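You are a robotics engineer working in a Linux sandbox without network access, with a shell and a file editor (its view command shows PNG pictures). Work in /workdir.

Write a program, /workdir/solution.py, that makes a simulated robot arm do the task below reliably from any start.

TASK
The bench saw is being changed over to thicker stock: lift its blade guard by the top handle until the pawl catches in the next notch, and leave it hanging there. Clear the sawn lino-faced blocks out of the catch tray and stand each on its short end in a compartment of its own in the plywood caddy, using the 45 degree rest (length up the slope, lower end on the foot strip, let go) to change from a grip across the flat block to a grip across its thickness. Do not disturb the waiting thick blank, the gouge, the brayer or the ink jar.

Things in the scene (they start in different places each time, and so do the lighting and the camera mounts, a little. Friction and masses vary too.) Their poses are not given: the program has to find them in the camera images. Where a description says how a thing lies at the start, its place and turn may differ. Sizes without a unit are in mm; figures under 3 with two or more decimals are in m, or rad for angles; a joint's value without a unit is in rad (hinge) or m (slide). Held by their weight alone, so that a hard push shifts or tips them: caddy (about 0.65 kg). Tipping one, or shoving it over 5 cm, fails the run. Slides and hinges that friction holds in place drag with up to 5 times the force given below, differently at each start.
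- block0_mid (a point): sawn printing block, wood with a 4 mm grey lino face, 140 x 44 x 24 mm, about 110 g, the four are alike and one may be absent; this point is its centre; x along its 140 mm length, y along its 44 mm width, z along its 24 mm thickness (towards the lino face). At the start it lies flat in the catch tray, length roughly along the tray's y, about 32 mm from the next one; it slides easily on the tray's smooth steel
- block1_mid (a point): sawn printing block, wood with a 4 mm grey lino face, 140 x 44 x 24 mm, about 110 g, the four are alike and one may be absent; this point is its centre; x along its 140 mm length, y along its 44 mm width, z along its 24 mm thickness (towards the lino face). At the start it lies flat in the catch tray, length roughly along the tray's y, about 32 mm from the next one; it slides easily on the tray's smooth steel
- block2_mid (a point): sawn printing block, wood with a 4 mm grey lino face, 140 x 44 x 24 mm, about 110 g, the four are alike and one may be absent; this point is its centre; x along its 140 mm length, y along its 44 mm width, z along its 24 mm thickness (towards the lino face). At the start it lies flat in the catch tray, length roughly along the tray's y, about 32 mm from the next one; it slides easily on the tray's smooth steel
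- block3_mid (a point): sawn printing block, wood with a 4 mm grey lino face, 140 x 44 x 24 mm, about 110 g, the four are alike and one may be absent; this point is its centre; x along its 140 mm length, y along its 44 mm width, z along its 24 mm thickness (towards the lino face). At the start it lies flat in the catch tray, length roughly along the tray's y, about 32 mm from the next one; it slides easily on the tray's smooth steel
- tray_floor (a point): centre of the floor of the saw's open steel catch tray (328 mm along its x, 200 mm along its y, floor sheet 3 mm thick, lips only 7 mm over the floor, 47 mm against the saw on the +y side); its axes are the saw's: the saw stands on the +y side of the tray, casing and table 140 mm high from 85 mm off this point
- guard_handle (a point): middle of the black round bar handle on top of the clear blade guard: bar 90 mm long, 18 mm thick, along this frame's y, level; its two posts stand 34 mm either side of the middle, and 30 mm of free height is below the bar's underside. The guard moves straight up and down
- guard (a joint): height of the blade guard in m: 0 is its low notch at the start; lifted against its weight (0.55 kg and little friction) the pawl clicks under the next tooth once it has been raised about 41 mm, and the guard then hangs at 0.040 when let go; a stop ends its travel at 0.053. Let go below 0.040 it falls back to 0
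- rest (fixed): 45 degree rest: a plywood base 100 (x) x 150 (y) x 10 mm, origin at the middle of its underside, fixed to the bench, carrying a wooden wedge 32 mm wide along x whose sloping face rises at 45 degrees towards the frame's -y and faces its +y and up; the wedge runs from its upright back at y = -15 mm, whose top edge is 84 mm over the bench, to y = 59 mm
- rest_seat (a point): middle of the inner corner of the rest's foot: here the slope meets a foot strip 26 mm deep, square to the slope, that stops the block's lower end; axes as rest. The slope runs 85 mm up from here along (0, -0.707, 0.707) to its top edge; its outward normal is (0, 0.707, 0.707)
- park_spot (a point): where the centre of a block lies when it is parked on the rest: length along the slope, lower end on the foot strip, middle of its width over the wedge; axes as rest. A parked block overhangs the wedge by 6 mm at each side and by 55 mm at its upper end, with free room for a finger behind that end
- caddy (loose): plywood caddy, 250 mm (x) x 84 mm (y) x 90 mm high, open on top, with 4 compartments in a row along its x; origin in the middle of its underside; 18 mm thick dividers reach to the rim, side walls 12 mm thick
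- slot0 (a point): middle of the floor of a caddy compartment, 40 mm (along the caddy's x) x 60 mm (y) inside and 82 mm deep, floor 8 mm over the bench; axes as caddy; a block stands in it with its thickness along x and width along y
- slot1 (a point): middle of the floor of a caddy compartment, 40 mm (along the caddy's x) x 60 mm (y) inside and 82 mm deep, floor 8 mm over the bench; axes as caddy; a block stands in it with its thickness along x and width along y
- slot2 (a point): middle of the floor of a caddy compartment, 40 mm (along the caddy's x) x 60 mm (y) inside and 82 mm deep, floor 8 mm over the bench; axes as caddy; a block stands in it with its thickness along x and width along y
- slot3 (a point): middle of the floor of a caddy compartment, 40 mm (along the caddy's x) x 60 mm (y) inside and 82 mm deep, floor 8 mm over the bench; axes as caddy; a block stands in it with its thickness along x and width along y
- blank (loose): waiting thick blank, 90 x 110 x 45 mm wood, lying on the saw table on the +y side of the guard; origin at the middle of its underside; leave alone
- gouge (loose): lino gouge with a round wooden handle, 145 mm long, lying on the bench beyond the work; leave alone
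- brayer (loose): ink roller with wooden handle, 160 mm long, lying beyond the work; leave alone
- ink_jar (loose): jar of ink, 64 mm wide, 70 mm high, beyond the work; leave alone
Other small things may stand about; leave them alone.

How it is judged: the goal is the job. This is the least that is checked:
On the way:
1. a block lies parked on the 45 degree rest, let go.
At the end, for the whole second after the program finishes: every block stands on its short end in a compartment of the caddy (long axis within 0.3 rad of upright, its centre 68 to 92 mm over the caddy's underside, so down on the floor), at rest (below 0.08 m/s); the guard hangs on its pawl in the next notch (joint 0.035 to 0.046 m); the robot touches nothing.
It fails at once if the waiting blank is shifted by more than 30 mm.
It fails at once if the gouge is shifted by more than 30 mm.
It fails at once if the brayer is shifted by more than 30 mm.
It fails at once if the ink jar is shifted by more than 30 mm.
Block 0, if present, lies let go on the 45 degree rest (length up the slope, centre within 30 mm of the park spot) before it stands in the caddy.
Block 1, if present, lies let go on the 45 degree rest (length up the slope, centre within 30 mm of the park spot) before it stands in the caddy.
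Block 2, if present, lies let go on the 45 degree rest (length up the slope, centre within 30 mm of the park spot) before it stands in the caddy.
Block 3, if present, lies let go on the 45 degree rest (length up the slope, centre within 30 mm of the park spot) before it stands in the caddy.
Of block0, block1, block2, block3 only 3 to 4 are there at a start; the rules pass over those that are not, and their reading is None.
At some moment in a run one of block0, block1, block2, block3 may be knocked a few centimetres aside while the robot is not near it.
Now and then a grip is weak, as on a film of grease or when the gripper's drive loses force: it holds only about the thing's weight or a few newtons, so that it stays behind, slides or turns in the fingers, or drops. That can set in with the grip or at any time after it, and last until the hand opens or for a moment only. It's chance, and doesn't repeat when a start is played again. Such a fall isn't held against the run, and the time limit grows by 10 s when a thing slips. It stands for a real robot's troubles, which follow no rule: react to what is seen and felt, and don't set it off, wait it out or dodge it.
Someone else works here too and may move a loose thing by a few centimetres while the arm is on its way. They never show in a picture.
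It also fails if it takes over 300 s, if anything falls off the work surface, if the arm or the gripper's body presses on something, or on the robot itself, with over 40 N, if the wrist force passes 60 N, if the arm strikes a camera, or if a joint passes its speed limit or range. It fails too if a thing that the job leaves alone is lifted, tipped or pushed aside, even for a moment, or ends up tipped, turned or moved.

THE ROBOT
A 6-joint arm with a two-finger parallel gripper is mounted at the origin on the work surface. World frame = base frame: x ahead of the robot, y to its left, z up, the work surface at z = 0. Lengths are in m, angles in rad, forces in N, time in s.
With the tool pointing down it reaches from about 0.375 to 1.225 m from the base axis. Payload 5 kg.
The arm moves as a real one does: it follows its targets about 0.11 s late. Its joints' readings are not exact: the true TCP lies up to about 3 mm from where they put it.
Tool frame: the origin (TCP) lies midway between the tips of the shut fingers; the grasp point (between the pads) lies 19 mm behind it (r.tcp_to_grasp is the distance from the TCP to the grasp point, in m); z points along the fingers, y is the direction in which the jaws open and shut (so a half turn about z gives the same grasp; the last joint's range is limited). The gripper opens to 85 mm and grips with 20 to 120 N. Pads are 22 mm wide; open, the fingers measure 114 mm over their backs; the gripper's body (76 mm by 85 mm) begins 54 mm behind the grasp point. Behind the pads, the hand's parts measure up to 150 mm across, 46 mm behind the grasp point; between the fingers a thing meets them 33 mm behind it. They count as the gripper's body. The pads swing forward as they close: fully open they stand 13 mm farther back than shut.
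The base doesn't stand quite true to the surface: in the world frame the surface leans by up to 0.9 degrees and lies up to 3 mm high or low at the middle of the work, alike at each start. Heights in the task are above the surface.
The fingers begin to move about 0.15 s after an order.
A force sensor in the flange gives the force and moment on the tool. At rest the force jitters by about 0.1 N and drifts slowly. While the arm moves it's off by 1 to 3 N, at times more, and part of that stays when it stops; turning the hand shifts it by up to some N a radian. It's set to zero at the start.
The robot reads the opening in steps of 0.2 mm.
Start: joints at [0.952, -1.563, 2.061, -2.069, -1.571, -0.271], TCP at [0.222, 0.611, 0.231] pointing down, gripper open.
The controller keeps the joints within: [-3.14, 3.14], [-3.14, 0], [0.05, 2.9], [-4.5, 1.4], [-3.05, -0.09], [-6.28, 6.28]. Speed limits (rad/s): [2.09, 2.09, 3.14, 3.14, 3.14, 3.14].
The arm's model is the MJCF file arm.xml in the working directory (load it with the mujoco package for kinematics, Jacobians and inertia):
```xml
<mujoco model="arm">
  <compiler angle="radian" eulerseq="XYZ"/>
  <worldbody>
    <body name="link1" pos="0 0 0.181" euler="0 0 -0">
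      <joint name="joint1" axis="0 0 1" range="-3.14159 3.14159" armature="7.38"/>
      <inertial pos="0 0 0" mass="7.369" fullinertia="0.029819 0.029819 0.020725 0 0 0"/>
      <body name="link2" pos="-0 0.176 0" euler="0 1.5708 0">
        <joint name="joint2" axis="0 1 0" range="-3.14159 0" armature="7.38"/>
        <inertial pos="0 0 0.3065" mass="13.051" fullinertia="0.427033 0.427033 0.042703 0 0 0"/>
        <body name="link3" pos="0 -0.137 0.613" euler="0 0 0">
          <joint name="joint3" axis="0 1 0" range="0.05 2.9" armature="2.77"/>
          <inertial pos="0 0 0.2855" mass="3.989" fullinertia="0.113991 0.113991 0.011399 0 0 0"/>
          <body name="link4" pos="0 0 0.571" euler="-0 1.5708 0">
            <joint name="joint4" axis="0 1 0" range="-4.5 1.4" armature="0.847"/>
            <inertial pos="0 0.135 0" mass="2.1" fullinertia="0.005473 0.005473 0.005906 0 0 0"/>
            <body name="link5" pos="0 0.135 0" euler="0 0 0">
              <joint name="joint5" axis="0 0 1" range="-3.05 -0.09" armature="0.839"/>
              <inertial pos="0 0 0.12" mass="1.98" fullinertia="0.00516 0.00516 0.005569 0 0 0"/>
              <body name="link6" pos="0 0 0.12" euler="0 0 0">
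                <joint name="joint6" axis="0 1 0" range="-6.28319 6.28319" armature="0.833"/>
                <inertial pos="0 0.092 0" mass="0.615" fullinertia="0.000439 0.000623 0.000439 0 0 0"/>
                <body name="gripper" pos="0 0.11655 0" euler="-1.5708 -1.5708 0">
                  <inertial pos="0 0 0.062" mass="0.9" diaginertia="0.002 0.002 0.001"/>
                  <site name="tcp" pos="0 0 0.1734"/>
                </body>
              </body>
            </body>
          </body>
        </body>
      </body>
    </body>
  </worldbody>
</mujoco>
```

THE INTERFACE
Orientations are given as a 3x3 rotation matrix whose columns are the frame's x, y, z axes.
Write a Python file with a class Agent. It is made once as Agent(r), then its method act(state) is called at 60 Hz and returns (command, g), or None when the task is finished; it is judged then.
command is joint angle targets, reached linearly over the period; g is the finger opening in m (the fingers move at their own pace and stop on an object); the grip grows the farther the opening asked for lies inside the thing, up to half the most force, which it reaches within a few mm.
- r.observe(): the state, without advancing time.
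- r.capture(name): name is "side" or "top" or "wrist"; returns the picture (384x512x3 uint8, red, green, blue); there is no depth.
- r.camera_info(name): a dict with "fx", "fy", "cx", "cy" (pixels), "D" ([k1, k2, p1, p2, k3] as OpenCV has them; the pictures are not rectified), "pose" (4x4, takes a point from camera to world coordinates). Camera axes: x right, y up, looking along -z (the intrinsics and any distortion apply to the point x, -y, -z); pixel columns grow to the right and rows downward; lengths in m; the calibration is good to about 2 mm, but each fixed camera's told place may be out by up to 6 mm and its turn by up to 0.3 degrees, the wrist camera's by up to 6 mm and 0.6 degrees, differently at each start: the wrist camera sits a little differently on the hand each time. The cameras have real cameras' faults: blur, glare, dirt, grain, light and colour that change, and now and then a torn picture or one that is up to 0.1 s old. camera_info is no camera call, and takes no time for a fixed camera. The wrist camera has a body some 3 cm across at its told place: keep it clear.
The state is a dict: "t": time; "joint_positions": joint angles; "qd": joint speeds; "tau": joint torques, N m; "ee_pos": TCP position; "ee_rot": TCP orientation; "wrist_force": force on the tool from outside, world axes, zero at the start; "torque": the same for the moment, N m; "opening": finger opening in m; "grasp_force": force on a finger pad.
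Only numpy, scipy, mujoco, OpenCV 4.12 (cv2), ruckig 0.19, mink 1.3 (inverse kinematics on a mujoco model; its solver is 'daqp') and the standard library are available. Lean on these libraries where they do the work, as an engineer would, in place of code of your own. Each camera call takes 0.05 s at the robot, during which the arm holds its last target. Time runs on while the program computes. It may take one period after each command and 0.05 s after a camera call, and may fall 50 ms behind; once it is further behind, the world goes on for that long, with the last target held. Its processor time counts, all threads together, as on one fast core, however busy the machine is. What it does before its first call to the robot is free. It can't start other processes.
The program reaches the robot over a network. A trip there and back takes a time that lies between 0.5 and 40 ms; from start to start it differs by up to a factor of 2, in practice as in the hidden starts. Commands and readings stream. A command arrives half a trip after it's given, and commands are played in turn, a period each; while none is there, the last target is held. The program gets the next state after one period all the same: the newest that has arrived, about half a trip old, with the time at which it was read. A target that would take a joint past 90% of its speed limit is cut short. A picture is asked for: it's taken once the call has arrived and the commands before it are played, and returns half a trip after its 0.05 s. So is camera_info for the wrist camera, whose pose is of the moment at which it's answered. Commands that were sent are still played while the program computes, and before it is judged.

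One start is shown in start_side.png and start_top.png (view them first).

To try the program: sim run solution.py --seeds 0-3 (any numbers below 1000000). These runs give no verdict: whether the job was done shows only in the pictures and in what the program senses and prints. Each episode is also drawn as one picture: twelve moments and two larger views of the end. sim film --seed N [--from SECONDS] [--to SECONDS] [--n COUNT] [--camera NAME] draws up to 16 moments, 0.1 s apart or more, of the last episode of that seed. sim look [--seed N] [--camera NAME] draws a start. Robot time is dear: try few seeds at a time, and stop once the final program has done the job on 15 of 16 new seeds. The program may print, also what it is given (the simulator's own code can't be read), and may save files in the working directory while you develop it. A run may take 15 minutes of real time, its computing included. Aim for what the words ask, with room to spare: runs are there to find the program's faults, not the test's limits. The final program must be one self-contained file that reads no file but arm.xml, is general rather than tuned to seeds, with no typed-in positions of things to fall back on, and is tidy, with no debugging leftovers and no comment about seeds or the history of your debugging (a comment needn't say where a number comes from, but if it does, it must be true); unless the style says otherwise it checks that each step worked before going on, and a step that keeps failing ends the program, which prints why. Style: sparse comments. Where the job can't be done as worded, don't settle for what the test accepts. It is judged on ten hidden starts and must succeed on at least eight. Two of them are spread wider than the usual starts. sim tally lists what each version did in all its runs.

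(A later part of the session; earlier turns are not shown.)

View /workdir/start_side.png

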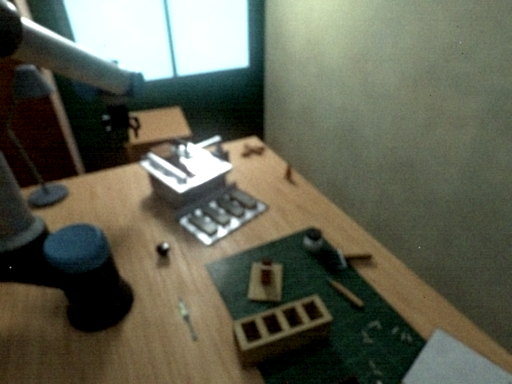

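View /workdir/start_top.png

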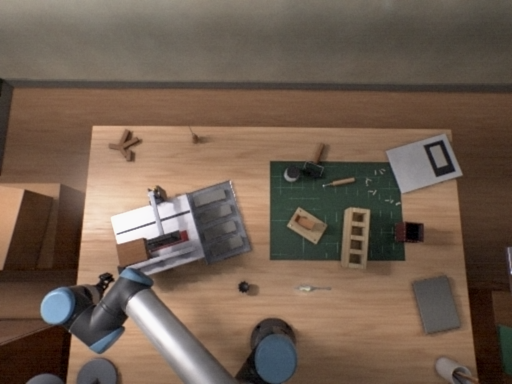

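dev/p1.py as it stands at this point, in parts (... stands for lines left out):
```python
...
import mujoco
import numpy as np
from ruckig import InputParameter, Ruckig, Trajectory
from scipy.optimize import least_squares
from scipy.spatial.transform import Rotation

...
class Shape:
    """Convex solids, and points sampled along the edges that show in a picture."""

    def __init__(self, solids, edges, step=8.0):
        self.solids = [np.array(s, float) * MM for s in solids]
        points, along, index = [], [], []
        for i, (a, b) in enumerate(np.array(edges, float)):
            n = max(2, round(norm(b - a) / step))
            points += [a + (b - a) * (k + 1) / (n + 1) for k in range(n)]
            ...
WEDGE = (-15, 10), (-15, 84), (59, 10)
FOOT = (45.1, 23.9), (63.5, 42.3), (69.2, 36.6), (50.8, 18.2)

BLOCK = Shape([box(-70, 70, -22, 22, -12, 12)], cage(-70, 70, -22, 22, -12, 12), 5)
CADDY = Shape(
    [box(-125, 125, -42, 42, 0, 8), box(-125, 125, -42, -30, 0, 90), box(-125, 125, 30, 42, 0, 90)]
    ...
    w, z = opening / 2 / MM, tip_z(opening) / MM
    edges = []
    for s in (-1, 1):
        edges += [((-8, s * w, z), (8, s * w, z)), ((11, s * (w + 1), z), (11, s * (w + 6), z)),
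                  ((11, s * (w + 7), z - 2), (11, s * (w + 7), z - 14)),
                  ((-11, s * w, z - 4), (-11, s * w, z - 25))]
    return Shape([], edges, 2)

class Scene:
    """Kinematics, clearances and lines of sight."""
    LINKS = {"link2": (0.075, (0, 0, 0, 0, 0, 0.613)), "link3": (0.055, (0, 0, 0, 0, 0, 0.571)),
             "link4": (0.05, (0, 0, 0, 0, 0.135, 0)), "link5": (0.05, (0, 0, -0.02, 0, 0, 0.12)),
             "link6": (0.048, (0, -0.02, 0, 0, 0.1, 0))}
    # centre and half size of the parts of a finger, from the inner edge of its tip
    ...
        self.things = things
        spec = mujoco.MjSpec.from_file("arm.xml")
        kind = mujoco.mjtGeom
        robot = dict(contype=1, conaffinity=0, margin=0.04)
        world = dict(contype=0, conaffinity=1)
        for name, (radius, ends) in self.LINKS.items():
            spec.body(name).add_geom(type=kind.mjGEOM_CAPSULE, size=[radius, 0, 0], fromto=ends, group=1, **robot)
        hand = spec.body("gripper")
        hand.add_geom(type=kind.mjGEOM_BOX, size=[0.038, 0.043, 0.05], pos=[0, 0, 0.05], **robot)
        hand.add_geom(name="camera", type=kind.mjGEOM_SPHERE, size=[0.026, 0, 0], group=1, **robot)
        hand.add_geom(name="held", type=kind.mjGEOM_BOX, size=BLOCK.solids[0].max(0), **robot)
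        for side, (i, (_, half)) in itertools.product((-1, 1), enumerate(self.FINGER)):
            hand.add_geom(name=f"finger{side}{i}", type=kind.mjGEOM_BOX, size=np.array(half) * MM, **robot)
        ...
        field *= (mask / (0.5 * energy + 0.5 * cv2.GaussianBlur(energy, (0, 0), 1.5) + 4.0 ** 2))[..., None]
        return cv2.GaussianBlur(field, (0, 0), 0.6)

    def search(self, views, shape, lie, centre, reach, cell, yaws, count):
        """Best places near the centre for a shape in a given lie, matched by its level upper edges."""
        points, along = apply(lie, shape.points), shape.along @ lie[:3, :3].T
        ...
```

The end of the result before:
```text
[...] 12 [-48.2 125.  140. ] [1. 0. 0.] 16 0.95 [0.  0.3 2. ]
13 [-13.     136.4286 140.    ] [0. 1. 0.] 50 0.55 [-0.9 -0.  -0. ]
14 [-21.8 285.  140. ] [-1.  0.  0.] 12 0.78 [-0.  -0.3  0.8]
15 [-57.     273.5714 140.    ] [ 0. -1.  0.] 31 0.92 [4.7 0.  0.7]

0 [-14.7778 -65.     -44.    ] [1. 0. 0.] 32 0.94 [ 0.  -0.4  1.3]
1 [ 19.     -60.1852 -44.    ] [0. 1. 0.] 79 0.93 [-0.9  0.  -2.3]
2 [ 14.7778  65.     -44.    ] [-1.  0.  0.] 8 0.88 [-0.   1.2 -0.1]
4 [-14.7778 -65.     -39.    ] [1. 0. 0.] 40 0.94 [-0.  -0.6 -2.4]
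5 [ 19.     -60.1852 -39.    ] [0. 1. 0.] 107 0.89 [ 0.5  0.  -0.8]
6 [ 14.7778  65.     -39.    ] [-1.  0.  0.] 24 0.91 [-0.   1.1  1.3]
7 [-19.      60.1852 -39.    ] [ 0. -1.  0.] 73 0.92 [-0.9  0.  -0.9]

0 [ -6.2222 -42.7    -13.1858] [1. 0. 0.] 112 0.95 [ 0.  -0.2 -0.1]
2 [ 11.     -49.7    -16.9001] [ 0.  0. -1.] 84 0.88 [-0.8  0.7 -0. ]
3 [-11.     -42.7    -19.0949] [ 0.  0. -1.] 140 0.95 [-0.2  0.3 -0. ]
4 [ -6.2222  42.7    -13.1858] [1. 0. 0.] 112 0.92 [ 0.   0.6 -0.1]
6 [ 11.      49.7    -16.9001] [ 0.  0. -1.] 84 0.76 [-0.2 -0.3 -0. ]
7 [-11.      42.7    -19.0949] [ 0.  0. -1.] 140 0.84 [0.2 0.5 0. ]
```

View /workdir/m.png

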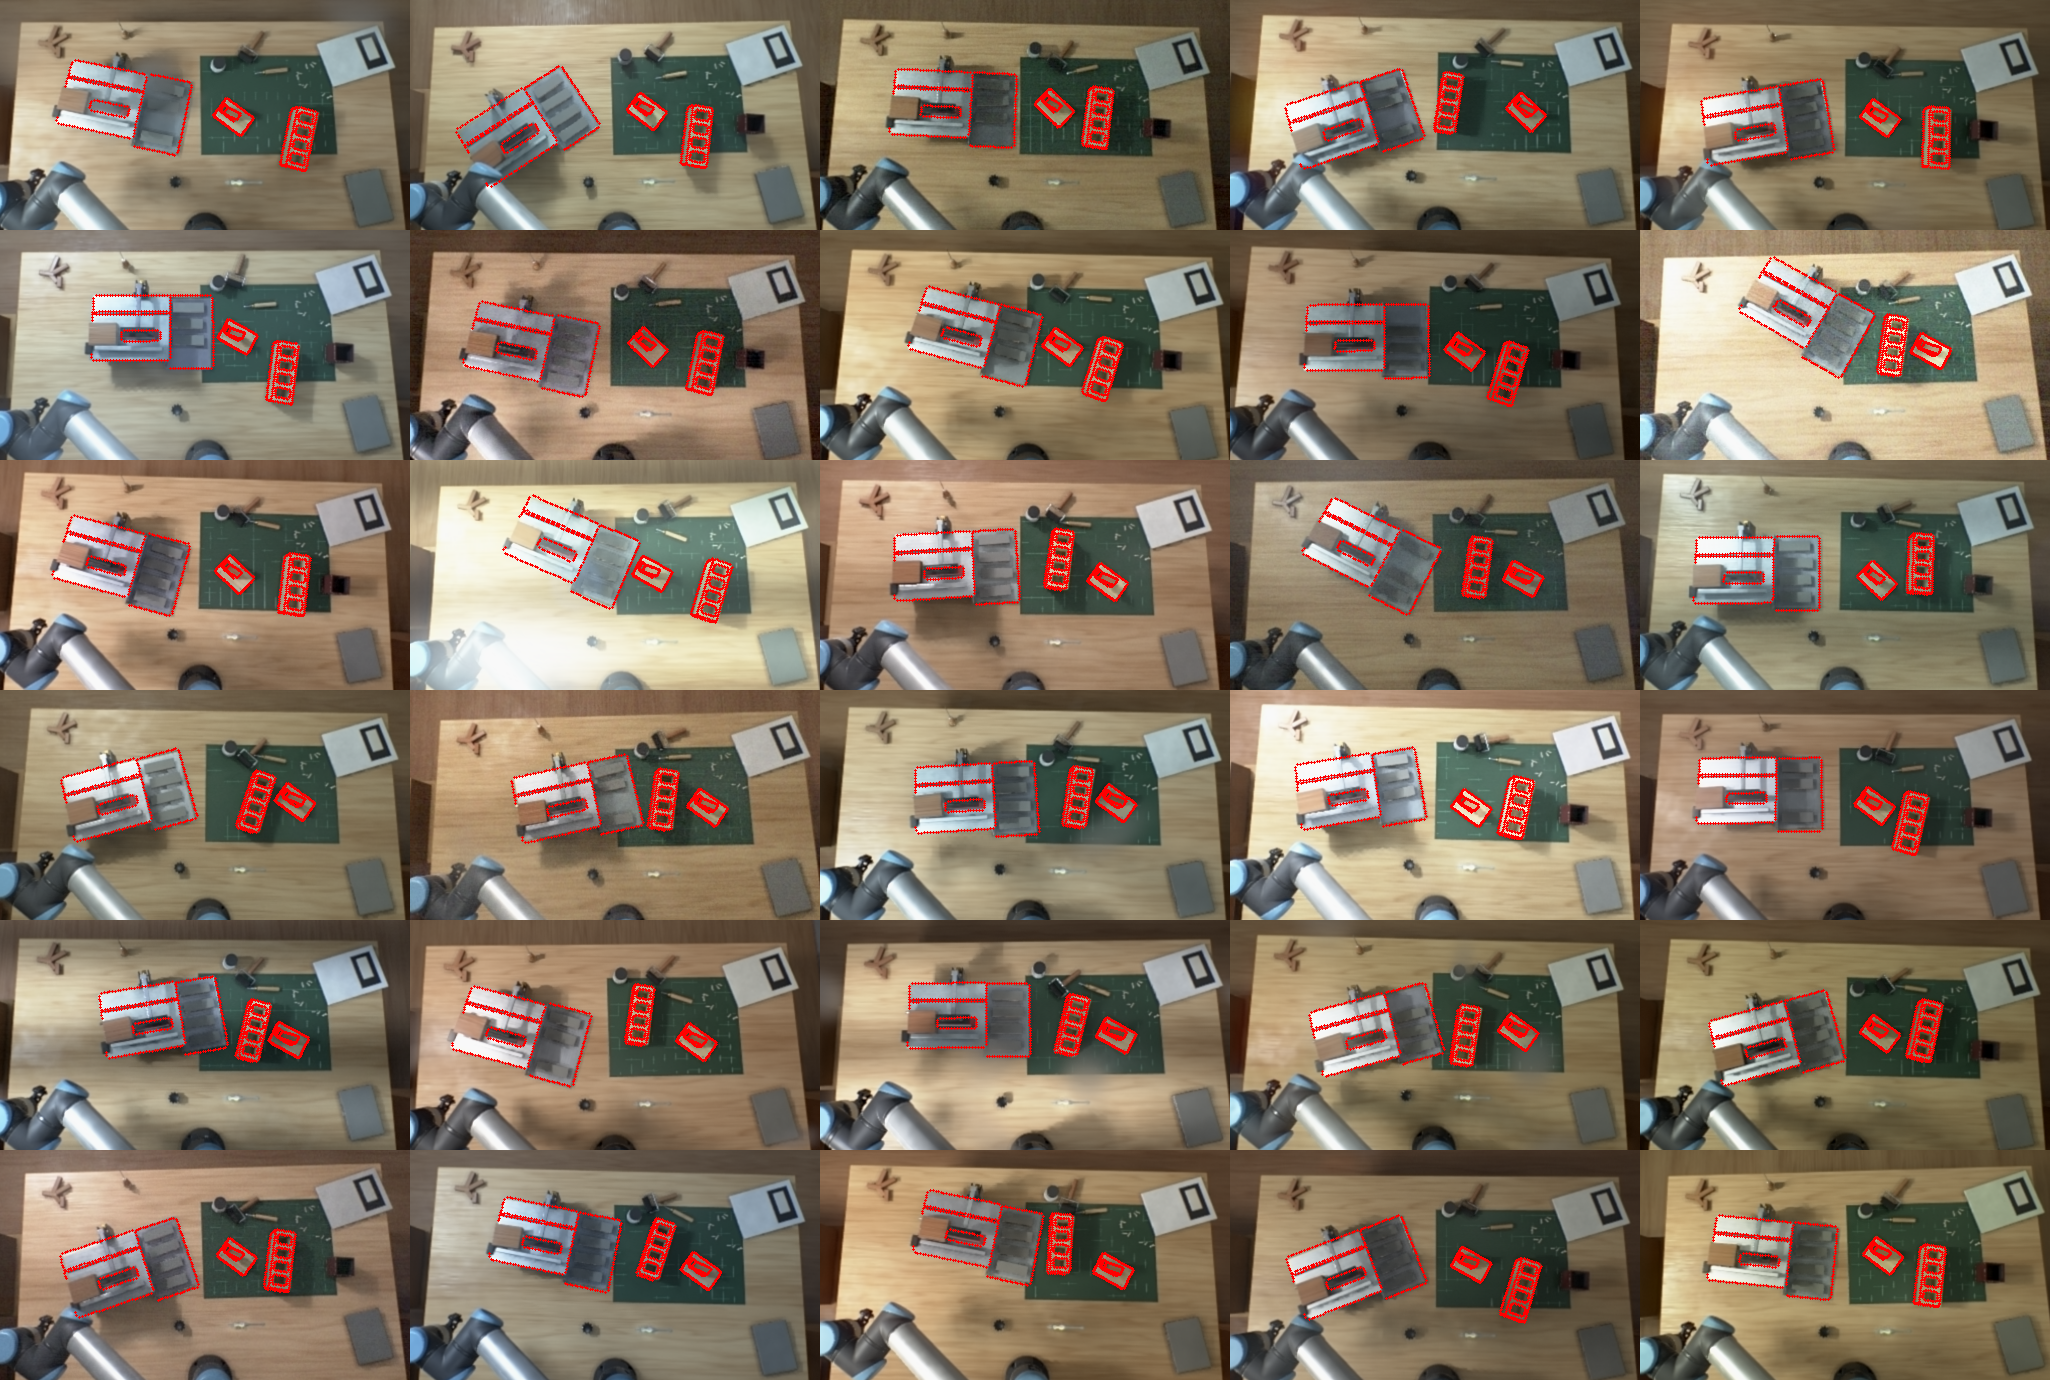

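```bash
cd /workdir; python3 - <<'E'
s=open('dev/p1.py').read()
def rep(a,b):
    global s
    assert a in s,a
    s=s.replace(a,b)
rep('''    def __init__(self, solids, edges, step=8.0):
        self.solids = [np.array(s, float) * MM for s in solids]
        points, along, index = [], [], []
        for i, (a, b) in enumerate(np.array(edges, float)):''','''    def __init__(self, solids, edges, step=8.0):
        self.solids = [np.array(s, float) * MM for s in solids]
        points, along, index = [], [], []
        for i, (a, b) in enumerate(np.array(edges, float)):''')
a=s.index('BLOCK = Shape');b=s.index('def tip_z')
s=s[:a]+'''BLOCK_HALF = np.array([70, 22, 12]) * MM
BLOCK = Shape([box(-70, 70, -22, 22, -12, 12)], cage(-70, 70, -22, 22, -12, 12), 5)
CADDY_RIM = rect(-125, 125, -42, 42, 90) + [e for x in SLOT_X for e in rect(x - 20, x + 20, -30, 30, 90)]
CADDY = Shape(
    [box(-125, 125, -42, 42, 0, 8), box(-125, 125, -42, -30, 0, 90), box(-125, 125, 30, 42, 0, 90)]
    + [box(x - 9, x + 9, -30, 30, 0, 90) for x in (-116, -58, 0, 58, 116)],
    cage(-125, 125, -42, 42, 0, 90) + CADDY_RIM[4:])
REST = Shape(
    [box(-50, 50, -75, 75, 0, 10), prism(16, *WEDGE), prism(16, *FOOT)],
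    rect(-50, 50, -75, 75, 10) + rect(-50, 50, -75, 75, 0)
    + [e for x in (-16, 16) for e in loop(*[(x, *p) for p in WEDGE]) + loop(*[(x, *p) for p in FOOT])]
    + [((-16, *p), (16, *p)) for p in WEDGE[:2] + FOOT[:3]], 5)
# The sizes of the saw and its guard that the task leaves out were measured in wrist pictures.
SAW = Shape(
    [box(-165, 165, -101, -98, 0, 10), box(-165, 165, 98, 101, 0, 50),
     box(-165, -162, -101, 101, 0, 10), box(162, 165, -101, 101, 0, 10),
     box(-120, 120, 101, 395, 0, 130), box(-135, 135, 85, 405, 128, 140),
     box(135, 185, 178, 232, 0, 215), box(-102, -80, 108, 425, 140, 165), box(-82, 12, 285, 405, 140, 185)],
    rect(-164, 164, -101, 101, 10) + rect(-134, 134, 85, 405, 140) + rect(55, 65, 90, 400, 140)
    + rect(-52, -10, 125, 285, 140), 12)
GUARD = Shape(
    [box(-19, 19, -65, 65, -44, -39), box(-9, 9, -45, 45, -9, 9), box(-5, 5, -39, -29, -39, 0),
     box(-5, 5, 29, 39, -39, 0), box(19, 205, -9, 9, -52, -36)],
    cage(-19.5, 19.5, -66, 66, -45, -39), 5)
HANDLE = shift(-0.030, 0.204, 0.266)
NOTCH = 0.040

# Outlines as they show from above, for the coarse search
CADDY_TOP = Shape([], CADDY_RIM)
REST_TOP = Shape([], rect(-50, 50, -75, 75, 10)
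                 + [e for a, b in ((WEDGE[1], FOOT[0]), FOOT[:2]) for e in loop((-16, *a), (16, *a), (16, *b), (-16, *b))])
BLOCK_TOP = Shape([], rect(-70, 70, -22, 22, 12))
BLOCK_SIDE = Shape([], loop((-70, 22, -12), (70, 22, -12), (70, 22, 12), (-70, 22, 12)))

# The rest's inner corner: x runs up the slope, z along its normal
SEAT = aimed(np.array([0, *FOOT[0]]) * MM, Y + Z, Z - Y)
ON_SIDE = turn(X, np.pi / 2)
UPRIGHT = aimed((0, 0, 0), X, Z)


'''+s[b:]
rep('''((11, s * (w + 1), z), (11, s * (w + 6), z)),
                  ((11, s * (w + 7), z - 2), (11, s * (w + 7), z - 14)),''','''((10.5, s * (w + 6.6), z - 3), (10.5, s * (w + 6.6), z - 14)),''')
rep('''        robot = dict(contype=1, conaffinity=0, margin=0.04)
        world = dict(contype=0, conaffinity=1)
        for name, (radius, ends) in self.LINKS.items():
            spec.body(name).add_geom(type=kind.mjGEOM_CAPSULE, size=[radius, 0, 0], fromto=ends, group=1, **robot)
''','''        robot = dict(contype=1, conaffinity=0, margin=0.04)
        world = dict(contype=0, conaffinity=1)
        spec.worldbody.add_geom(type=kind.mjGEOM_PLANE, size=[2, 2, 1], pos=[0, 0, -0.015], **world)
        for name, (radius, ends) in self.LINKS.items():
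            spec.body(name).add_geom(type=kind.mjGEOM_CAPSULE, size=[radius, 0, 0], fromto=ends, group=1,
                                     **(world if name in ("link1", "link2") else robot))
''')
rep('''LINKS = {"link2": (0.075, (0, 0, 0, 0, 0, 0.613)), "link3": (0.055, (0, 0, 0, 0, 0, 0.571)),
''','''LINKS = {"link1": (0.1, (0, 0, -0.18, 0, 0, 0)),
             "link2": (0.075, (0, 0, 0, 0, 0, 0.613)), "link3": (0.055, (0, 0, 0, 0, 0, 0.571)),
''')
rep('size=BLOCK.solids[0].max(0)','size=BLOCK_HALF')
a=s.index('    def search(')
s=s[:a]+'''    def search(self, views, outline, lies, centre, reach, cell, count):
        """The best poses near the centre for an outline that lies on the bench in one of the given ways."""
        bench = self.scene.bench
        half = int(norm(outline.points[:, :2], axis=1).max() / cell) + 6
        steps = (np.array(reach) / cell).astype(int) * np.ones(2, int)
        origin = bench @ shift(*(apply(inv(bench), centre)[:2] - steps * cell))
        size = tuple(int(n) for n in 2 * (steps + half) + 1)
        cols, rows = 2 * steps + 1
        fields = {}
        best, best_lie = np.full((rows, cols), -1, np.float32), np.zeros((rows, cols), int)
        for i, lie in enumerate(lies):
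            cells = np.rint(apply(lie, outline.points) / cell).astype(int) + (half, half, 0)
            along = outline.along @ lie[:3, :3].T
            angles = (2 * np.arctan2(along[:, 1], along[:, 0]) % (2 * np.pi)).round(2)
            for z in set(cells[:, 2]) - set(fields):
                corner = origin @ shift(-half * cell, -half * cell, z * cell)
                fields[z] = sum(self.edge_field(view, corner, size, cell) for view in views)
            score = 0
            for angle in np.unique(angles):
                total = np.zeros((rows, cols, 2), np.float32)
                for u, v, z in cells[angles == angle].tolist():
                    total += fields[z][v:v + rows, u:u + cols]
                score = score + cv2.transform(total, np.array([[np.cos(angle), np.sin(angle)]]))
            best_lie[score > best] = i
            np.maximum(best, score, out=best)
        found = []
        for _ in range(count):
            u, v = cv2.minMaxLoc(best)[3]
            found.append(origin @ shift(u * cell, v * cell) @ lies[best_lie[v, u]])
            cv2.circle(best, (u, v), int(0.012 / cell), -1.0, -1)
        return found
'''
open('dev/p1.py','w').write(s)
E
cat > dev/p2.py <<'E'


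# ---------------------------------------------------------------- motion

class Mishap(Exception):
    """A step did not work, but may when it is tried again."""


class Stuck(Exception):
    """The job cannot go on."""


def turns(count, span=2 * np.pi, about=0.0):
    return [turn(Z, about + span * (k / count - 0.5)) for k in range(count)]


class Robot:
    """Motion and sensing. The motions are generators that yield once per control period."""
    SPEED = np.array([1.0, 1.0, 1.3, 1.8, 1.8, 2.4])
    ELBOW_UP = np.array([0, -1.6, 2.0, -1.97, -1.57, 0])

    def __init__(self, r, scene):
        self.r, self.scene = r, scene
        self.state = r.observe()
        self.q, self.g = np.array(self.state["joint_positions"]), OPEN
        self.force = np.zeros(3)
        self.width = None
        self.lost_at = None
        scene.mount = inv(self.tool) @ np.array(r.camera_info("wrist")["pose"]) @ View.FLIP

    @property
    def tool(self):
        return frame(self.state["ee_pos"], self.state["ee_rot"])

    def update(self, state):
        self.state = state
        self.force += 0.5 * (state["wrist_force"] - self.force)
        if self.width and self.lost_at is None and state["opening"] < self.width - 0.005:
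            self.lost_at = state["ee_pos"].copy()

    def wait(self, seconds):
        for _ in range(round(seconds / DT)):
            yield

    def settle(self):
        for _ in range(60):
            if np.abs(self.state["joint_positions"] - self.q).max() < 4e-4:
                break
            yield
        yield from self.wait(0.05)

    def look(self):
        yield from self.settle()
        pictures = [self.r.capture("wrist") for _ in range(3)]
        return View(pictures, self.r.camera_info("wrist"), self.r.observe())

    def reach(self, T, near=None):
        """Elbow-up joint angles for a tool pose, with the last joint turned the short way, or None."""
        q = self.ELBOW_UP.copy()
        q[0] = np.arctan2(T[1, 3], T[0, 3]) - 0.3
        q[5] = (q[0] - np.arctan2(T[1, 0], T[0, 0]) + np.pi) % (2 * np.pi) - np.pi
        q = self.scene.ik(T, q)
        if q is not None:
            last = (self.q if near is None else near)[5]
            q[5] = min((a for a in q[5] + 2 * np.pi * np.arange(-1, 2) if abs(a) < 5.2), key=lambda a: abs(a - last))
        return q

    def follow(self, path, rate, gain):
        """Run along path(0..1) at no more than the given rate, gaining speed in 1 / gain seconds."""
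        limits = InputParameter(1)
        limits.target_position, limits.max_velocity = [1.0], [rate]
        limits.max_acceleration, limits.max_jerk = [rate * gain], [rate * gain * 4 * gain]
        profile = Trajectory(1)
        Ruckig(1).calculate(limits, profile)
        for t in np.arange(DT, profile.duration + DT, DT):
            self.q = path(profile.at_time(min(t, profile.duration))[0][0])
            yield

    def route(self, goal):
        """The lowest clear arch in joint space from here to the goal, or None."""
        scene = self.scene
        scene.arrange(self.width or self.g)
        ends = np.array([self.q, goal])
        needed = min(0.02, *(0.8 * scene.clearance(q) - 0.001 for q in ends))
        tools = [scene.fk(q) for q in ends]
        u = np.linspace(0, 1, 41)
        for rise in (None, 0.02, 0.06, 0.11, 0.17, 0.25, 0.35):
            if rise is None:
                knots = ends
            else:
                top = max(T[2, 3] for T in tools) + rise
                raised = [scene.ik(shift(z=top - T[2, 3]) @ T, q) for T, q in zip(tools, ends)]
                if any(q is None for q in raised):
                    continue
                knots = np.array([ends[0], *raised, ends[1]])
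            path = BPoly(knots[:, None], [0, 1])
            wanted = np.minimum(0.02, needed + 0.15 * np.minimum(u, 1 - u) * (needed < 0.02))
            if all(scene.clearance(q) >= gap for q, gap in zip(path(u), wanted)):
                return path
        return None

    def travel(self, T):
        goal = self.reach(T)
        path = None if goal is None else self.route(goal)
        if path is None:
            raise Mishap("there is no clear way for the arm")
        steepest = (np.abs(path.derivative()(np.linspace(0.1, 0.9, 17))) / self.SPEED).max()
        yield from self.follow(path, 1 / max(steepest, 0.25), 2.2)

    def glide(self, T, speed, limit=None):
        """Move in a straight line. Stops and returns False if the force changes by more than the limit."""
        start = self.scene.fk(self.q)
        length = max(norm(T[:3, 3] - start[:3, 3]), 0.15 * norm(rotvec(start, T)), 1e-4)
        u = np.linspace(0, 1, 2 + int(length / 0.02))
        knots = [self.q]
        for k in u[1:]:
            knots.append(self.scene.ik(blend(start, T, k), knots[-1]))
            if knots[-1] is None:
                raise Mishap("a straight move is out of reach")
        motion = self.follow(CubicSpline(u, knots), speed / length, 5.0)
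        if limit is None:
            yield from motion
            return True
        yield from self.settle()
        before = self.force.copy()
        for _ in itertools.chain(motion, self.settle()):
            if norm(self.force - before) > limit:
                back = (start[:3, 3] - T[:3, 3]) / length * 0.1 * speed
                yield from self.back_off(shift(*back) @ self.tool)
                return False
            yield
        return True

    def back_off(self, T):
        start, goal = self.q, self.scene.ik(T, self.q)
        for u in np.linspace(0, 1, 4)[1:]:
            self.q = start + u * (goal - start)
            yield
        yield from self.settle()

    def slide(self, offset, speed, limit=None):
        return (yield from self.glide(shift(*offset) @ self.scene.fk(self.q), speed, limit))

    def set_opening(self, opening):
        self.width, self.g = None, opening
        for _ in range(90):
            if abs(self.state["opening"] - opening) < 0.002:
                break
            yield

    def grip(self, width):
        """Close on something of the given width, giving way along the jaws to any side load."""
        yield from self.settle()
        before, T = self.force.copy(), self.scene.fk(self.q)
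        firm = 0
        for _ in range(150):
            self.g = max(width - 0.012, self.g - 0.035 * DT)
            load = (self.force - before) @ T[:3, 1]
            T = T @ shift(y=np.clip(load - np.clip(load, -2, 2), -30, 30) * 2e-4 * DT)
            self.q = self.scene.ik(T, self.q)
            firm += self.g <= width - 0.012
            if firm > 15 and abs(load) < 6:
                break
            yield
        if abs(self.state["opening"] - width) > 0.004:
            raise Mishap(f"the fingers closed to {self.state['opening'] / MM:.0f} mm, not {width / MM:.0f} mm")
        self.width, self.lost_at = width, None

    def check_grip(self):
        if self.lost_at is not None:
            raise Mishap("it slipped out of the fingers")


# ---------------------------------------------------------------- the job

class Block(Thing):
    def __init__(self):
        super().__init__(BLOCK)
        self.slot = None


def lying(B):
    """The same block with its frame turned so that z is the more upward of its two cross axes, and its half sizes."""
    half = BLOCK_HALF
    if abs(B[2, 1]) > abs(B[2, 2]):
        B, half = B @ ON_SIDE, half[[0, 2, 1]]
    return (B @ turn(X, np.pi) if B[2, 2] < 0 else B), half


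def squared(T):
    """A block's pose in the tool's frame once the jaws have centred and squared it."""
    k = np.abs(T[1, :3]).argmax()
    axis = T[:3, k] * np.sign(T[1, k])
    return frame(T[:3, 3] * (1, 0, 1), Rotation.align_vectors(Y, axis)[0].as_matrix() @ T[:3, :3])


class Agent:
    ON_BENCH = [0.02, 0.02, 0.001, 0, 0, 0.1]

    def __init__(self, r):
        self.saw, self.guard, self.rest, self.caddy = Thing(SAW), Thing(GUARD), Thing(REST), Thing(CADDY)
        self.blocks = [Block() for _ in SLOT_X]
        self.scene = Scene([self.saw, self.guard, self.rest, self.caddy] + self.blocks)
        self.vision = Vision(self.scene)
        self.robot = Robot(r, self.scene)
        self.steps = self.job()

    def act(self, state):
        self.robot.update(state)
        try:
            next(self.steps)
        except StopIteration:
            return None
        except (Mishap, Stuck) as why:
            self.say(f"giving up: {why}")
            return None
        return self.robot.q, self.robot.g

    def say(self, text):
        print(f"{self.robot.state['t']:5.1f} s  {text}")

    def job(self):
        yield from self.survey()
        yield from self.raise_guard()
        while True:
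            views = yield from self.view_tray()
            loose = self.count_tray(views)
            if not loose:
                break
            block = yield from self.pick(loose)
            yield from self.park(block)
            yield from self.regrip(block)
            yield from self.store(block)
        self.say("done")

    # ---- looking

    def view(self, point, side, heading, distance):
        """Look at a point from the given side (horizontal offset per unit of height), tool x along the heading."""
        robot = self.robot
        for lean, extra in itertools.product((1, 0.6, 0.2), (0, 0.06, 0.12)):
            line = Z + lean * side
            eye = point + (distance + extra) * line / norm(line)
            camera = aimed(eye, -line, np.cross(heading, line)) @ turn(X, -0.13)
            T = camera @ inv(self.scene.mount)
            q = robot.reach(T)
            self.scene.arrange(robot.width or robot.g)
            if q is not None and self.scene.clearance(q) > 0.03:
                yield from robot.travel(T)
                return (yield from robot.look())
        raise Mishap("there is no clear place to look from")

    def view_tray(self):
        x, y = self.saw.pose[:3, 0], self.saw.pose[:3, 1]
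        views = []
        for s in (-1, 1):
            views.append((yield from self.view(self.saw.pose[:3, 3], 0.3 * s * x - 0.4 * y, -y, 0.4)))
        return views

    def best_fit(self, views, thing, starts, sigma, radii=(5, 3, 2)):
        results = []
        for thing.pose in starts:
            results.append((self.vision.fit(views, thing, sigma, radii), thing.pose))
        support, thing.pose = max(results, key=lambda result: result[0])
        return support

    def relocate(self, views, thing, outline, reach, span):
        """Find a thing on the bench again near where it was."""
        place = inv(self.scene.bench) @ thing.pose
        lies = turns(2 * round(span / 0.08), span, np.arctan2(place[1, 0], place[0, 0]))
        starts = self.vision.search(views, outline, lies, thing.pose[:3, 3], reach, 0.003, 2)
        return self.best_fit(views, thing, starts, self.ON_BENCH)

    def survey(self):
        r, vision = self.robot.r, self.vision
        top = View([r.capture("top") for _ in range(3)], r.camera_info("top"))
        standing = [(self.saw, SAW, turns(100)), (self.caddy, CADDY_TOP, turns(36, np.pi)), (self.rest, REST_TOP, turns(48))]
        for thing, outline, lies in standing:
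            starts = vision.search([top], outline, lies, (0.6, 0, 0), (0.32, 0.62), 0.005, 12)
            thing.pose = next(T for T in starts if all(
                other.pose is None or norm(other.pose[:3, 3] - T[:3, 3]) > 0.11 for other, _, _ in standing))
        self.guard.pose = self.saw.pose @ HANDLE

        yield from self.robot.slide(0.15 * Z, 0.4)
        saw, rest, caddy = (thing.pose for thing in (self.saw, self.rest, self.caddy))
        caddy_views = [(yield from self.view(apply(caddy, 0.09 * Z), 0.1 * X, X, 0.38)),
                       (yield from self.view(apply(caddy, 0.09 * Z), -0.3 * Y, -Y, 0.42))]
        rest_views = [(yield from self.view(apply(rest, 0.03 * Z), -0.45 * rest[:3, 1], -rest[:3, 1], 0.33)),
                      (yield from self.view(apply(rest, 0.03 * Z), 0.6 * rest[:3, 0], rest[:3, 0], 0.33)),
                      (yield from self.view(apply(rest, 0.03 * Z), 0.3 * rest[:3, 1], rest[:3, 1], 0.33))]
        saw_views = [(yield from self.view(apply(saw, 0.05 * Y), -0.2 * saw[:3, 1], saw[:3, 0], 0.5)),
                     (yield from self.view(apply(saw, (0, 0.2, 0.14)), 0.1 * saw[:3, 0], saw[:3, 0], 0.42))]
        views = caddy_views + rest_views + saw_views
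        self.relocate(caddy_views, self.caddy, CADDY_TOP, 0.08, 0.6)
        self.relocate(saw_views, self.saw, SAW, 0.03, 0.16)
        starts = vision.search(rest_views, REST_TOP, turns(72), rest[:3, 3], 0.03, 0.003, 1)
        self.best_fit(rest_views, self.rest, [starts[0], starts[0] @ turn(Z, np.pi)], self.ON_BENCH, (8, 5, 3, 2))
        self.guard.pose = self.saw.pose @ HANDLE
        vision.calibrate(views, [self.saw, self.rest, self.caddy])
        self.guard.pose = self.saw.pose @ HANDLE
        for name, thing, seen in (("saw", self.saw, saw_views), ("rest", self.rest, rest_views), ("caddy", self.caddy, caddy_views)):
            if vision.support(seen, thing) < 0.5:
                raise Mishap(f"the {name} was not found")

    # ---- the guard

    def guard_height(self):
        """Look at the guard from the side and return how far above its low notch it hangs."""
        low = self.saw.pose @ HANDLE
        view = yield from self.view(apply(low, -0.02 * Z), 0.6 * low[:3, 0], low[:3, 0], 0.3)
        starts = [low @ shift(z=z) for z in (0, NOTCH)]
        if self.best_fit([view], self.guard, starts, [0.0003, 0.002, 0.003, 0, 0, 0]) < 0.5:
            raise Mishap("the guard was not found")
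        return (inv(low) @ self.guard.pose)[2, 3]

    def raise_guard(self):
        robot = self.robot
        for _ in range(4):
            if abs((yield from self.guard_height()) - NOTCH) < 0.008:
                self.say("the guard hangs in the next notch")
                return
            handle = self.guard.pose
            up = handle[:3, 2]
            hold = aimed(apply(handle, -0.014 * Z), -up, -handle[:3, 1])
            robot.g = 0.05
            yield from robot.travel(hold @ shift(z=-0.05))
            self.vision.fit([(yield from robot.look())], self.guard, [0.002, 0.002, 0.0005, 0, 0, 0], (6, 3, 2))
            hold[:3, 3] = apply(self.guard.pose, -0.014 * Z)
            try:
                if not (yield from robot.glide(hold, 0.06, 10)):
                    raise Mishap("the fingers met something above the handle")
                yield from robot.grip(0.018)
                if (yield from robot.slide((NOTCH + 0.007) * up, 0.035, 25)):
                    yield from robot.slide(-0.005 * up, 0.015, 8)
                robot.check_grip()
            except Mishap as why:
                self.say(f"guard: {why}")
            yield from robot.set_opening(0.05)
            yield from robot.glide(hold @ shift(z=-0.1), 0.15)
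            robot.g = OPEN
        raise Stuck("the guard does not stay in the next notch")

    # ---- the blocks

    def count_tray(self, views):
        """Update the blocks that lie in the tray and return them."""
        spare = [block for block in self.blocks if block.slot is None]
        for block in spare:
            block.pose = None
        lies = [T @ shift(z=0.015) for T in turns(60, np.pi)]
        starts = self.vision.search(views, BLOCK_TOP, lies, self.saw.pose[:3, 3], 0.17, 0.002, 14)
        probe, results = spare[0] if spare else Block(), []
        for probe.pose in starts:
            results.append((self.vision.fit(views, probe, [0.005, 0.005, 0.0005, 0, 0, 0.05], (3, 2)), probe.pose))
        probe.pose = None
        found = []
        for support, T in sorted(results, key=lambda result: -result[0]):
            place = (inv(self.saw.pose) @ T)[:3, 3]
            inside = abs(place[0]) < 0.15 and abs(place[1]) < 0.07
            apart = all(abs((inv(other) @ T)[1, 3]) > 0.04 for other in found)
            self.say(f"cand {support:.2f} {place} {inside} {apart}") if inside and apart else None
            if support > 0.55 and inside and apart:
                found.append(T)
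        for block, T in zip(spare, found):
            block.pose = T
        return spare[:len(found)]

    def gap(self, poses, opening, without=()):
        """The least clearance of the arm over some tool poses."""
        self.scene.arrange(opening, without)
        joints = [self.robot.reach(T) for T in poses]
        return min(-1.0 if q is None else self.scene.clearance(q) for q in joints)

    def parked(self, half):
        return self.rest.pose @ SEAT @ shift(half[0], 0, half[2])

    def plan_pick(self, block):
        """The best grip from above: (merit, tool in the block's frame, opening, the end that goes up the slope)."""
        B, half = lying(block.pose)
        options = []
        away = np.sign(B[:3, 0] @ (self.rest.pose @ SEAT)[:3, 0] - B[2, 0] * 0.707) or 1
        for end, camera, pitch, along, lift, room in itertools.product(
                (away, -away), (1, -1), (0.35, 0.1, 0.6), (0, 0.02, -0.02), (0, 0.006), ((8, 8), (4, 4), (3, 8), (8, 3))):
            cost = (end != away) + (camera < 0) + 2 * abs(pitch - 0.35) + 30 * abs(along) + 120 * lift + (16 - sum(room)) / 10
            options.append((cost, end, camera, pitch, along, lift, room))
        best = (-np.inf,)
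        placeable = {}
        for cost, end, camera, pitch, along, lift, room in sorted(options):
            if best[0] > 6 - 0.5 * cost:
                break
            depth = min(2 * half[2] - 0.005 - 0.011 * np.sin(pitch), 0.028) - lift
            E = B @ turn(Z, np.pi * (end < 0))
            hold = (shift(along, 0, half[2] - depth) @ turn(Y, pitch) @ shift(z=-0.006) @ aimed((0, 0, 0), -Z, camera * X)
                    @ shift(z=-0.006 - tip_z(2 * half[1])))
            hold = shift(0.01 * -np.sin(pitch)) @ hold
            key = end, camera, pitch, along
            if key not in placeable:
                placeable[key] = self.gap([self.parked(half) @ hold], 2 * half[1] + 0.014, [block, self.rest]) > 0.006
            if not placeable[key]:
                continue
            opening = 2 * half[1] + sum(room) * MM
            T = E @ shift(y=(room[0] - room[1]) / 2 * MM) @ hold
            gap = self.gap([T, T @ shift(z=-0.03)], opening)
            best = max(best, (min(gap / MM, 6) - 0.5 * cost, gap, inv(block.pose) @ T, opening, inv(block.pose) @ E), key=lambda b: b[0])
        return best

    def pick(self, loose):
        robot = self.robot
        block = min(loose, key=lambda b: norm(b.pose[:2, 3]))
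        _, gap, hold, opening, self.upper = self.plan_pick(block)
        self.say(f"pick gap {gap:.4f} opening {opening:.3f}")
        half = lying(block.pose)[1]
        robot.g = OPEN
        yield from robot.travel(block.pose @ hold @ shift(z=-0.07))
        view = yield from robot.look()
        before = block.pose
        support = self.vision.fit([view], block, [0.003, 0.003, 0.0005, 0, 0, 0.03])
        self.say(f"hover {support:.2f} {(inv(before) @ block.pose)[:3, 3]}")
        robot.g = opening
        T = block.pose @ hold
        yield from robot.glide(T @ shift(z=-0.03), 0.12)
        yield from robot.set_opening(opening)
        if not (yield from robot.glide(T, 0.03, 8)):
            raise Mishap("the fingers met something beside the block")
        yield from robot.grip(2 * half[1])
        block.pose, block.in_hand = squared(inv(T) @ block.pose), True
        self.half = half
        yield from robot.slide(0.05 * Z, 0.12)
        robot.check_grip()
        return block

    def check_in_hand(self, view, block):
        holder = Thing(BLOCK, block.pose, True)
        before = block.pose
        k = np.abs(before[1, :3]).argmax()
        sigma = np.r_[0.004 * (1 - np.eye(3)[k]), 0.05 * np.eye(3)[k]]
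        support = self.vision.fit([view], block, sigma, (12, 8, 5, 3))
        D = inv(before) @ block.pose
        self.say(f"in hand {support:.2f} {D[:3, 3]} {rotvec(before, block.pose)}")

    def park(self, block):
        robot = self.robot
        seat = self.parked(self.half)
        slope, normal = seat[:3, 0], seat[:3, 2]
        tool_for = lambda up, out: seat @ shift(up, 0, out) @ inv(block.pose @ self.upper)
        yield from robot.travel(tool_for(0.025, 0.04))
        view = yield from robot.look()
        robot.check_grip()
        self.check_in_hand(view, block)
        yield from robot.glide(tool_for(0.008, 0.008), 0.08, 10)
        a = yield from robot.slide(-0.014 * normal, 0.012, 5)
        self.say(f"slope {a} {(inv(seat) @ robot.tool @ block.pose)[:3, 3]}")
        a = yield from robot.slide(-0.016 * slope, 0.012, 5)
        self.say(f"foot {a} {(inv(seat) @ robot.tool @ block.pose)[:3, 3]}")
        robot.check_grip()
        block.pose, block.in_hand = seat @ inv(self.upper), False
        yield from robot.set_opening(2 * self.half[1] + 0.014)
        yield from robot.glide(self.scene.fk(robot.q) @ shift(z=-0.06), 0.15)

    def regrip(self, block):
        robot = self.robot
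        robot.g = OPEN
        views = [(yield from robot.look())]
        B = block.pose if block.pose[2, 0] > 0 else block.pose @ turn(Z, np.pi)
        block.pose = B
        opening = 0.046
        holds = [aimed(((0.07 - 0.034), 0, 0), -X, s * Y) for s in (1, -1)]
        gaps = [self.gap([B @ hold, B @ hold @ shift(z=-0.07)], opening, [block, self.rest]) for hold in holds]
        costs = [abs(robot.reach(B @ hold)[5] - robot.q[5]) for hold in holds]
        self.say(f"regrip gaps {gaps} {costs}")
        hold = holds[int(np.argmax(np.minimum(gaps, 0.02) - 0.001 * np.array(costs)))]
        robot.g = opening
        yield from robot.travel(B @ hold @ shift(z=-0.075))
        views.append((yield from robot.look()))
        support = self.vision.fit(views, block, [0.003, 0.003, 0.002, 0.02, 0.02, 0.04], (8, 5, 3, 2))
        self.say(f"parked {support:.2f} {(inv(B) @ block.pose)[:3, 3]} {rotvec(B, block.pose)}")
        normal = (self.rest.pose @ SEAT)[:3, 2]
        T = shift(*(0.0015 * normal)) @ block.pose @ hold
        if not (yield from robot.glide(T, 0.06, 8)):
            raise Mishap("the fingers met the parked block")
        yield from robot.grip(0.024)
        block.pose, block.in_hand = squared(inv(T) @ block.pose), True
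        yield from robot.slide(0.03 * Z + 0.02 * normal, 0.1)
        robot.check_grip()

    def in_slot(self, slot):
        return self.caddy.pose @ shift(SLOT_X[slot] * MM, 0, 0.078) @ UPRIGHT

    def store(self, block):
        robot = self.robot
        taken = [b.slot for b in self.blocks]
        slot = max((k for k in range(4) if k not in taken), key=lambda k: norm((self.in_slot(k) - self.rest.pose)[:2, 3]))
        spins = [turn(X, a) for a in (0, np.pi)]
        tool_for = lambda spin, up: self.in_slot(slot) @ shift(up) @ spin @ inv(block.pose)
        spin = min(spins, key=lambda s: abs(robot.reach(tool_for(s, 0.1))[5] - robot.q[5]))
        yield from robot.travel(tool_for(spin, 0.155))
        view = yield from robot.look()
        robot.check_grip()
        self.check_in_hand(view, block)
        before = self.caddy.pose
        support = self.relocate([view], self.caddy, CADDY_TOP, 0.07, 0.6)
        self.say(f"caddy {support:.2f} {(inv(before) @ self.caddy.pose)[:3, 3]} {rotvec(before, self.caddy.pose)}")
        yield from robot.glide(tool_for(spin, 0.092), 0.12)
        for up, speed in ((0.072, 0.025), (0.008, 0.07)):
            if not (yield from robot.glide(tool_for(spin, up), speed, 8)):
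                raise Mishap("the block met the caddy")
        a = yield from robot.glide(tool_for(spin, -0.006), 0.012, 5)
        self.say(f"floor {a} {(inv(self.in_slot(slot)) @ robot.tool @ block.pose)[:3, 3]}")
        robot.check_grip()
        block.pose, block.in_hand, block.slot = self.in_slot(slot), False, slot
        yield from robot.set_opening(0.036)
        yield from robot.slide(0.06 * Z, 0.15)
        view = yield from robot.look()
        support = self.vision.fit([view], block, [0.002, 0.003, 0.003, 0.03, 0.03, 0.03])
        self.say(f"stored {support:.2f} {(inv(self.in_slot(slot)) @ block.pose)[:3, 3]}")
        robot.g = OPEN
E
sed -i 's/^from scipy.optimize import least_squares/from scipy.interpolate import BPoly, CubicSpline\nfrom scipy.optimize import least_squares/' dev/p1.py
cat > dev/hooks.py <<'E'


import pickle, copy, traceback, time as _time, os
np.set_printoptions(precision=4, suppress=True, linewidth=200)
_LOG = dict(views=[], trace=[], says=[])
_vi = View.__init__
def _vinit(self, pictures, info, state=None):
    _vi(self, pictures, info, state)
    self.n = len(_LOG['views'])
    _LOG['views'].append(dict(im=np.median(pictures, axis=0).astype('u1'), ci=info, st=state, things=None))
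View.__init__ = _vinit
_A = Agent
class Agent(_A):
    def act(self, st):
        try:
            out = _A.act(self, st)
        except Exception:
            traceback.print_exc(); print(traceback.format_exc()); out = None
        for v in _LOG['views'][::-1]:
            if v['things'] is not None: break
            v['things'] = [(t.pose, t.in_hand) for t in self.scene.things]; v['mount'] = self.scene.mount; v['bench'] = self.scene.bench
        _LOG['trace'].append(np.r_[st['t'], st['ee_pos'], st['wrist_force'], st['opening'], st['grasp_force'], self.robot.g, self.robot.q, st['joint_positions']])
        if out is None:
            _LOG['trace'] = np.array(_LOG['trace'])
            n = f"data/run_{int(_time.time()*1000)%10**9}.pkl"
            print(n, 'bench', self.scene.bench[2], 'z@.6', apply(self.scene.bench, [.6, 0, 0])[2])
            pickle.dump(_LOG, open(n, 'wb'))
        return out
    def say(self, text):
        _A.say(self, f"[{len(_LOG['views'])-1}] {text}")
E
cat > dev/build.sh <<'E'
cat dev/p1.py dev/p2.py > solution.py; cat solution.py dev/hooks.py $1 > dev/dbg.py
E
sh dev/build.sh; time sim run dev/dbg.py --seeds 0
```

```text
seed 0: ran (122.92 s, 2.76 s of it while the program computed)
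  peaks (forces smoothed over 0.04 s; joint_speed as a share of its limit): {'wrist_N': 17.43, 'joint_speed': 0.76}; upsets: ['block0 knocked at 58.5 s']
  printed:
     27.8 s  [10] the guard hangs in the next notch
     31.1 s  [12] cand 0.75 [ 0.1142 -0.0038  0.0155] True True
     31.1 s  [12] cand 0.75 [0.0346 0.005  0.0155] True True
     31.1 s  [12] cand 0.75 [-0.1126  0.0028  0.0155] True True
     31.1 s  [12] pick gap 0.0080 opening 0.060
     32.9 s  [13] hover 0.85 [ 0.0005 -0.0006 -0.    ]
     38.5 s  [14] in hand 0.86 [-0.0001  0.     -0.0021] [ 0.      0.0133 -0.    ]
     41.2 s  [14] slope False [ 0.0079 -0.0001 -0.0027]
     42.5 s  [14] foot False [ 0.0004 -0.0001 -0.0027]
     43.7 s  [15] regrip gaps [np.float64(0.04), np.float64(0.04)] [np.float64(2.49721215207431), np.float64(0.6443853578375558)]
     46.0 s  [16] parked 0.83 [ 0.0006 -0.0007  0.0006] [0.0021 0.0111 0.0045]
     51.4 s  [17] in hand 0.62 [0.0008 0.0004 0.    ] [ 0.      0.     -0.0025]
     51.4 s  [17] caddy 0.86 [-0.0002 -0.0007  0.0002] [-0.     -0.      0.0021]
     56.5 s  [17] floor False [ 0.0027 -0.     -0.    ]
     57.6 s  [18] stored 0.79 [ 0.      0.0003 -0.0006]
     61.3 s  [20] cand 0.75 [ 0.1142 -0.0037  0.0155] True True
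     61.3 s  [20] cand 0.75 [0.0346 0.005  0.0155] True True
     61.3 s  [20] pick gap 0.0080 opening 0.060
     62.9 s  [21] hover 0.77 [ 0.0005  0.0003 -0.    ]
     68.5 s  [22] in hand 0.84 [ 0.      0.     -0.0021] [0.     0.0148 0.    ]
     71.3 s  [22] slope False [ 0.0079 -0.0001 -0.0032]
     72.6 s  [22] foot False [ 0.0002 -0.     -0.0032]
     73.8 s  [23] regrip gaps [np.float64(0.04), np.float64(0.04)] [np.float64(2.4955521987998326), np.float64(0.6460453111120339)]
     76.0 s  [24] parked 0.81 [ 0.0005 -0.0004  0.0005] [0.0044 0.0059 0.0011]
     81.6 s  [25] in hand 0.71 [ 0.0011 -0.0002  0.    ] [-0.      0.      0.0024]
     81.6 s  [25] caddy 0.83 [-0.0013  0.0004 -0.0002] [0.     0.     0.0028]
     86.6 s  [25] floor False [ 0.0037  0.     -0.    ]
     87.8 s  [26] stored 0.85 [ 0.0001  0.0006 -0.0006]
     91.4 s  [28] cand 0.75 [ 0.1139 -0.0037  0.0155] True True
     91.4 s  [28] pick gap 0.0080 opening 0.060
     93.0 s  [29] hover 0.73 [-0.0001  0.0004 -0.    ]
     98.5 s  [30] in hand 0.86 [ 0.0004  0.     -0.0013] [0.     0.0154 0.    ]
    101.2 s  [30] slope False [ 0.0079 -0.0001 -0.0028]
    102.5 s  [30] foot False [ 0.0005 -0.0001 -0.0028]
    103.7 s  [31] regrip gaps [np.float64(0.04), np.float64(0.04)] [np.float64(2.493548341417121), np.float64(0.6480491684947463)]
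    105.9 s  [32] parked 0.82 [ 0.0007 -0.0004  0.0005] [ 0.0044  0.0053 -0.0005]
    111.5 s  [33] in hand 0.79 [ 0.0009 -0.0002 -0.    ] [0.     0.     0.0041]
    111.5 s  [33] caddy 0.86 [ 0.0001 -0.0004  0.0002] [-0.      0.     -0.0014]
    116.5 s  [33] floor False [ 0.0029 -0.     -0.    ]
    117.7 s  [34] stored 0.83 [ 0.0001  0.0007 -0.0006]
    121.3 s  [36] done
    data/run_219342574.pkl bench [-0.0007  0.0004  1.     -0.0024] z@.6 -0.002852315512867694
seed 0 drawn, picture: /workdir/pics/film_4_0.png
1 run

real	6m4.179s
user	0m0.059s
sys	0m0.026s
```

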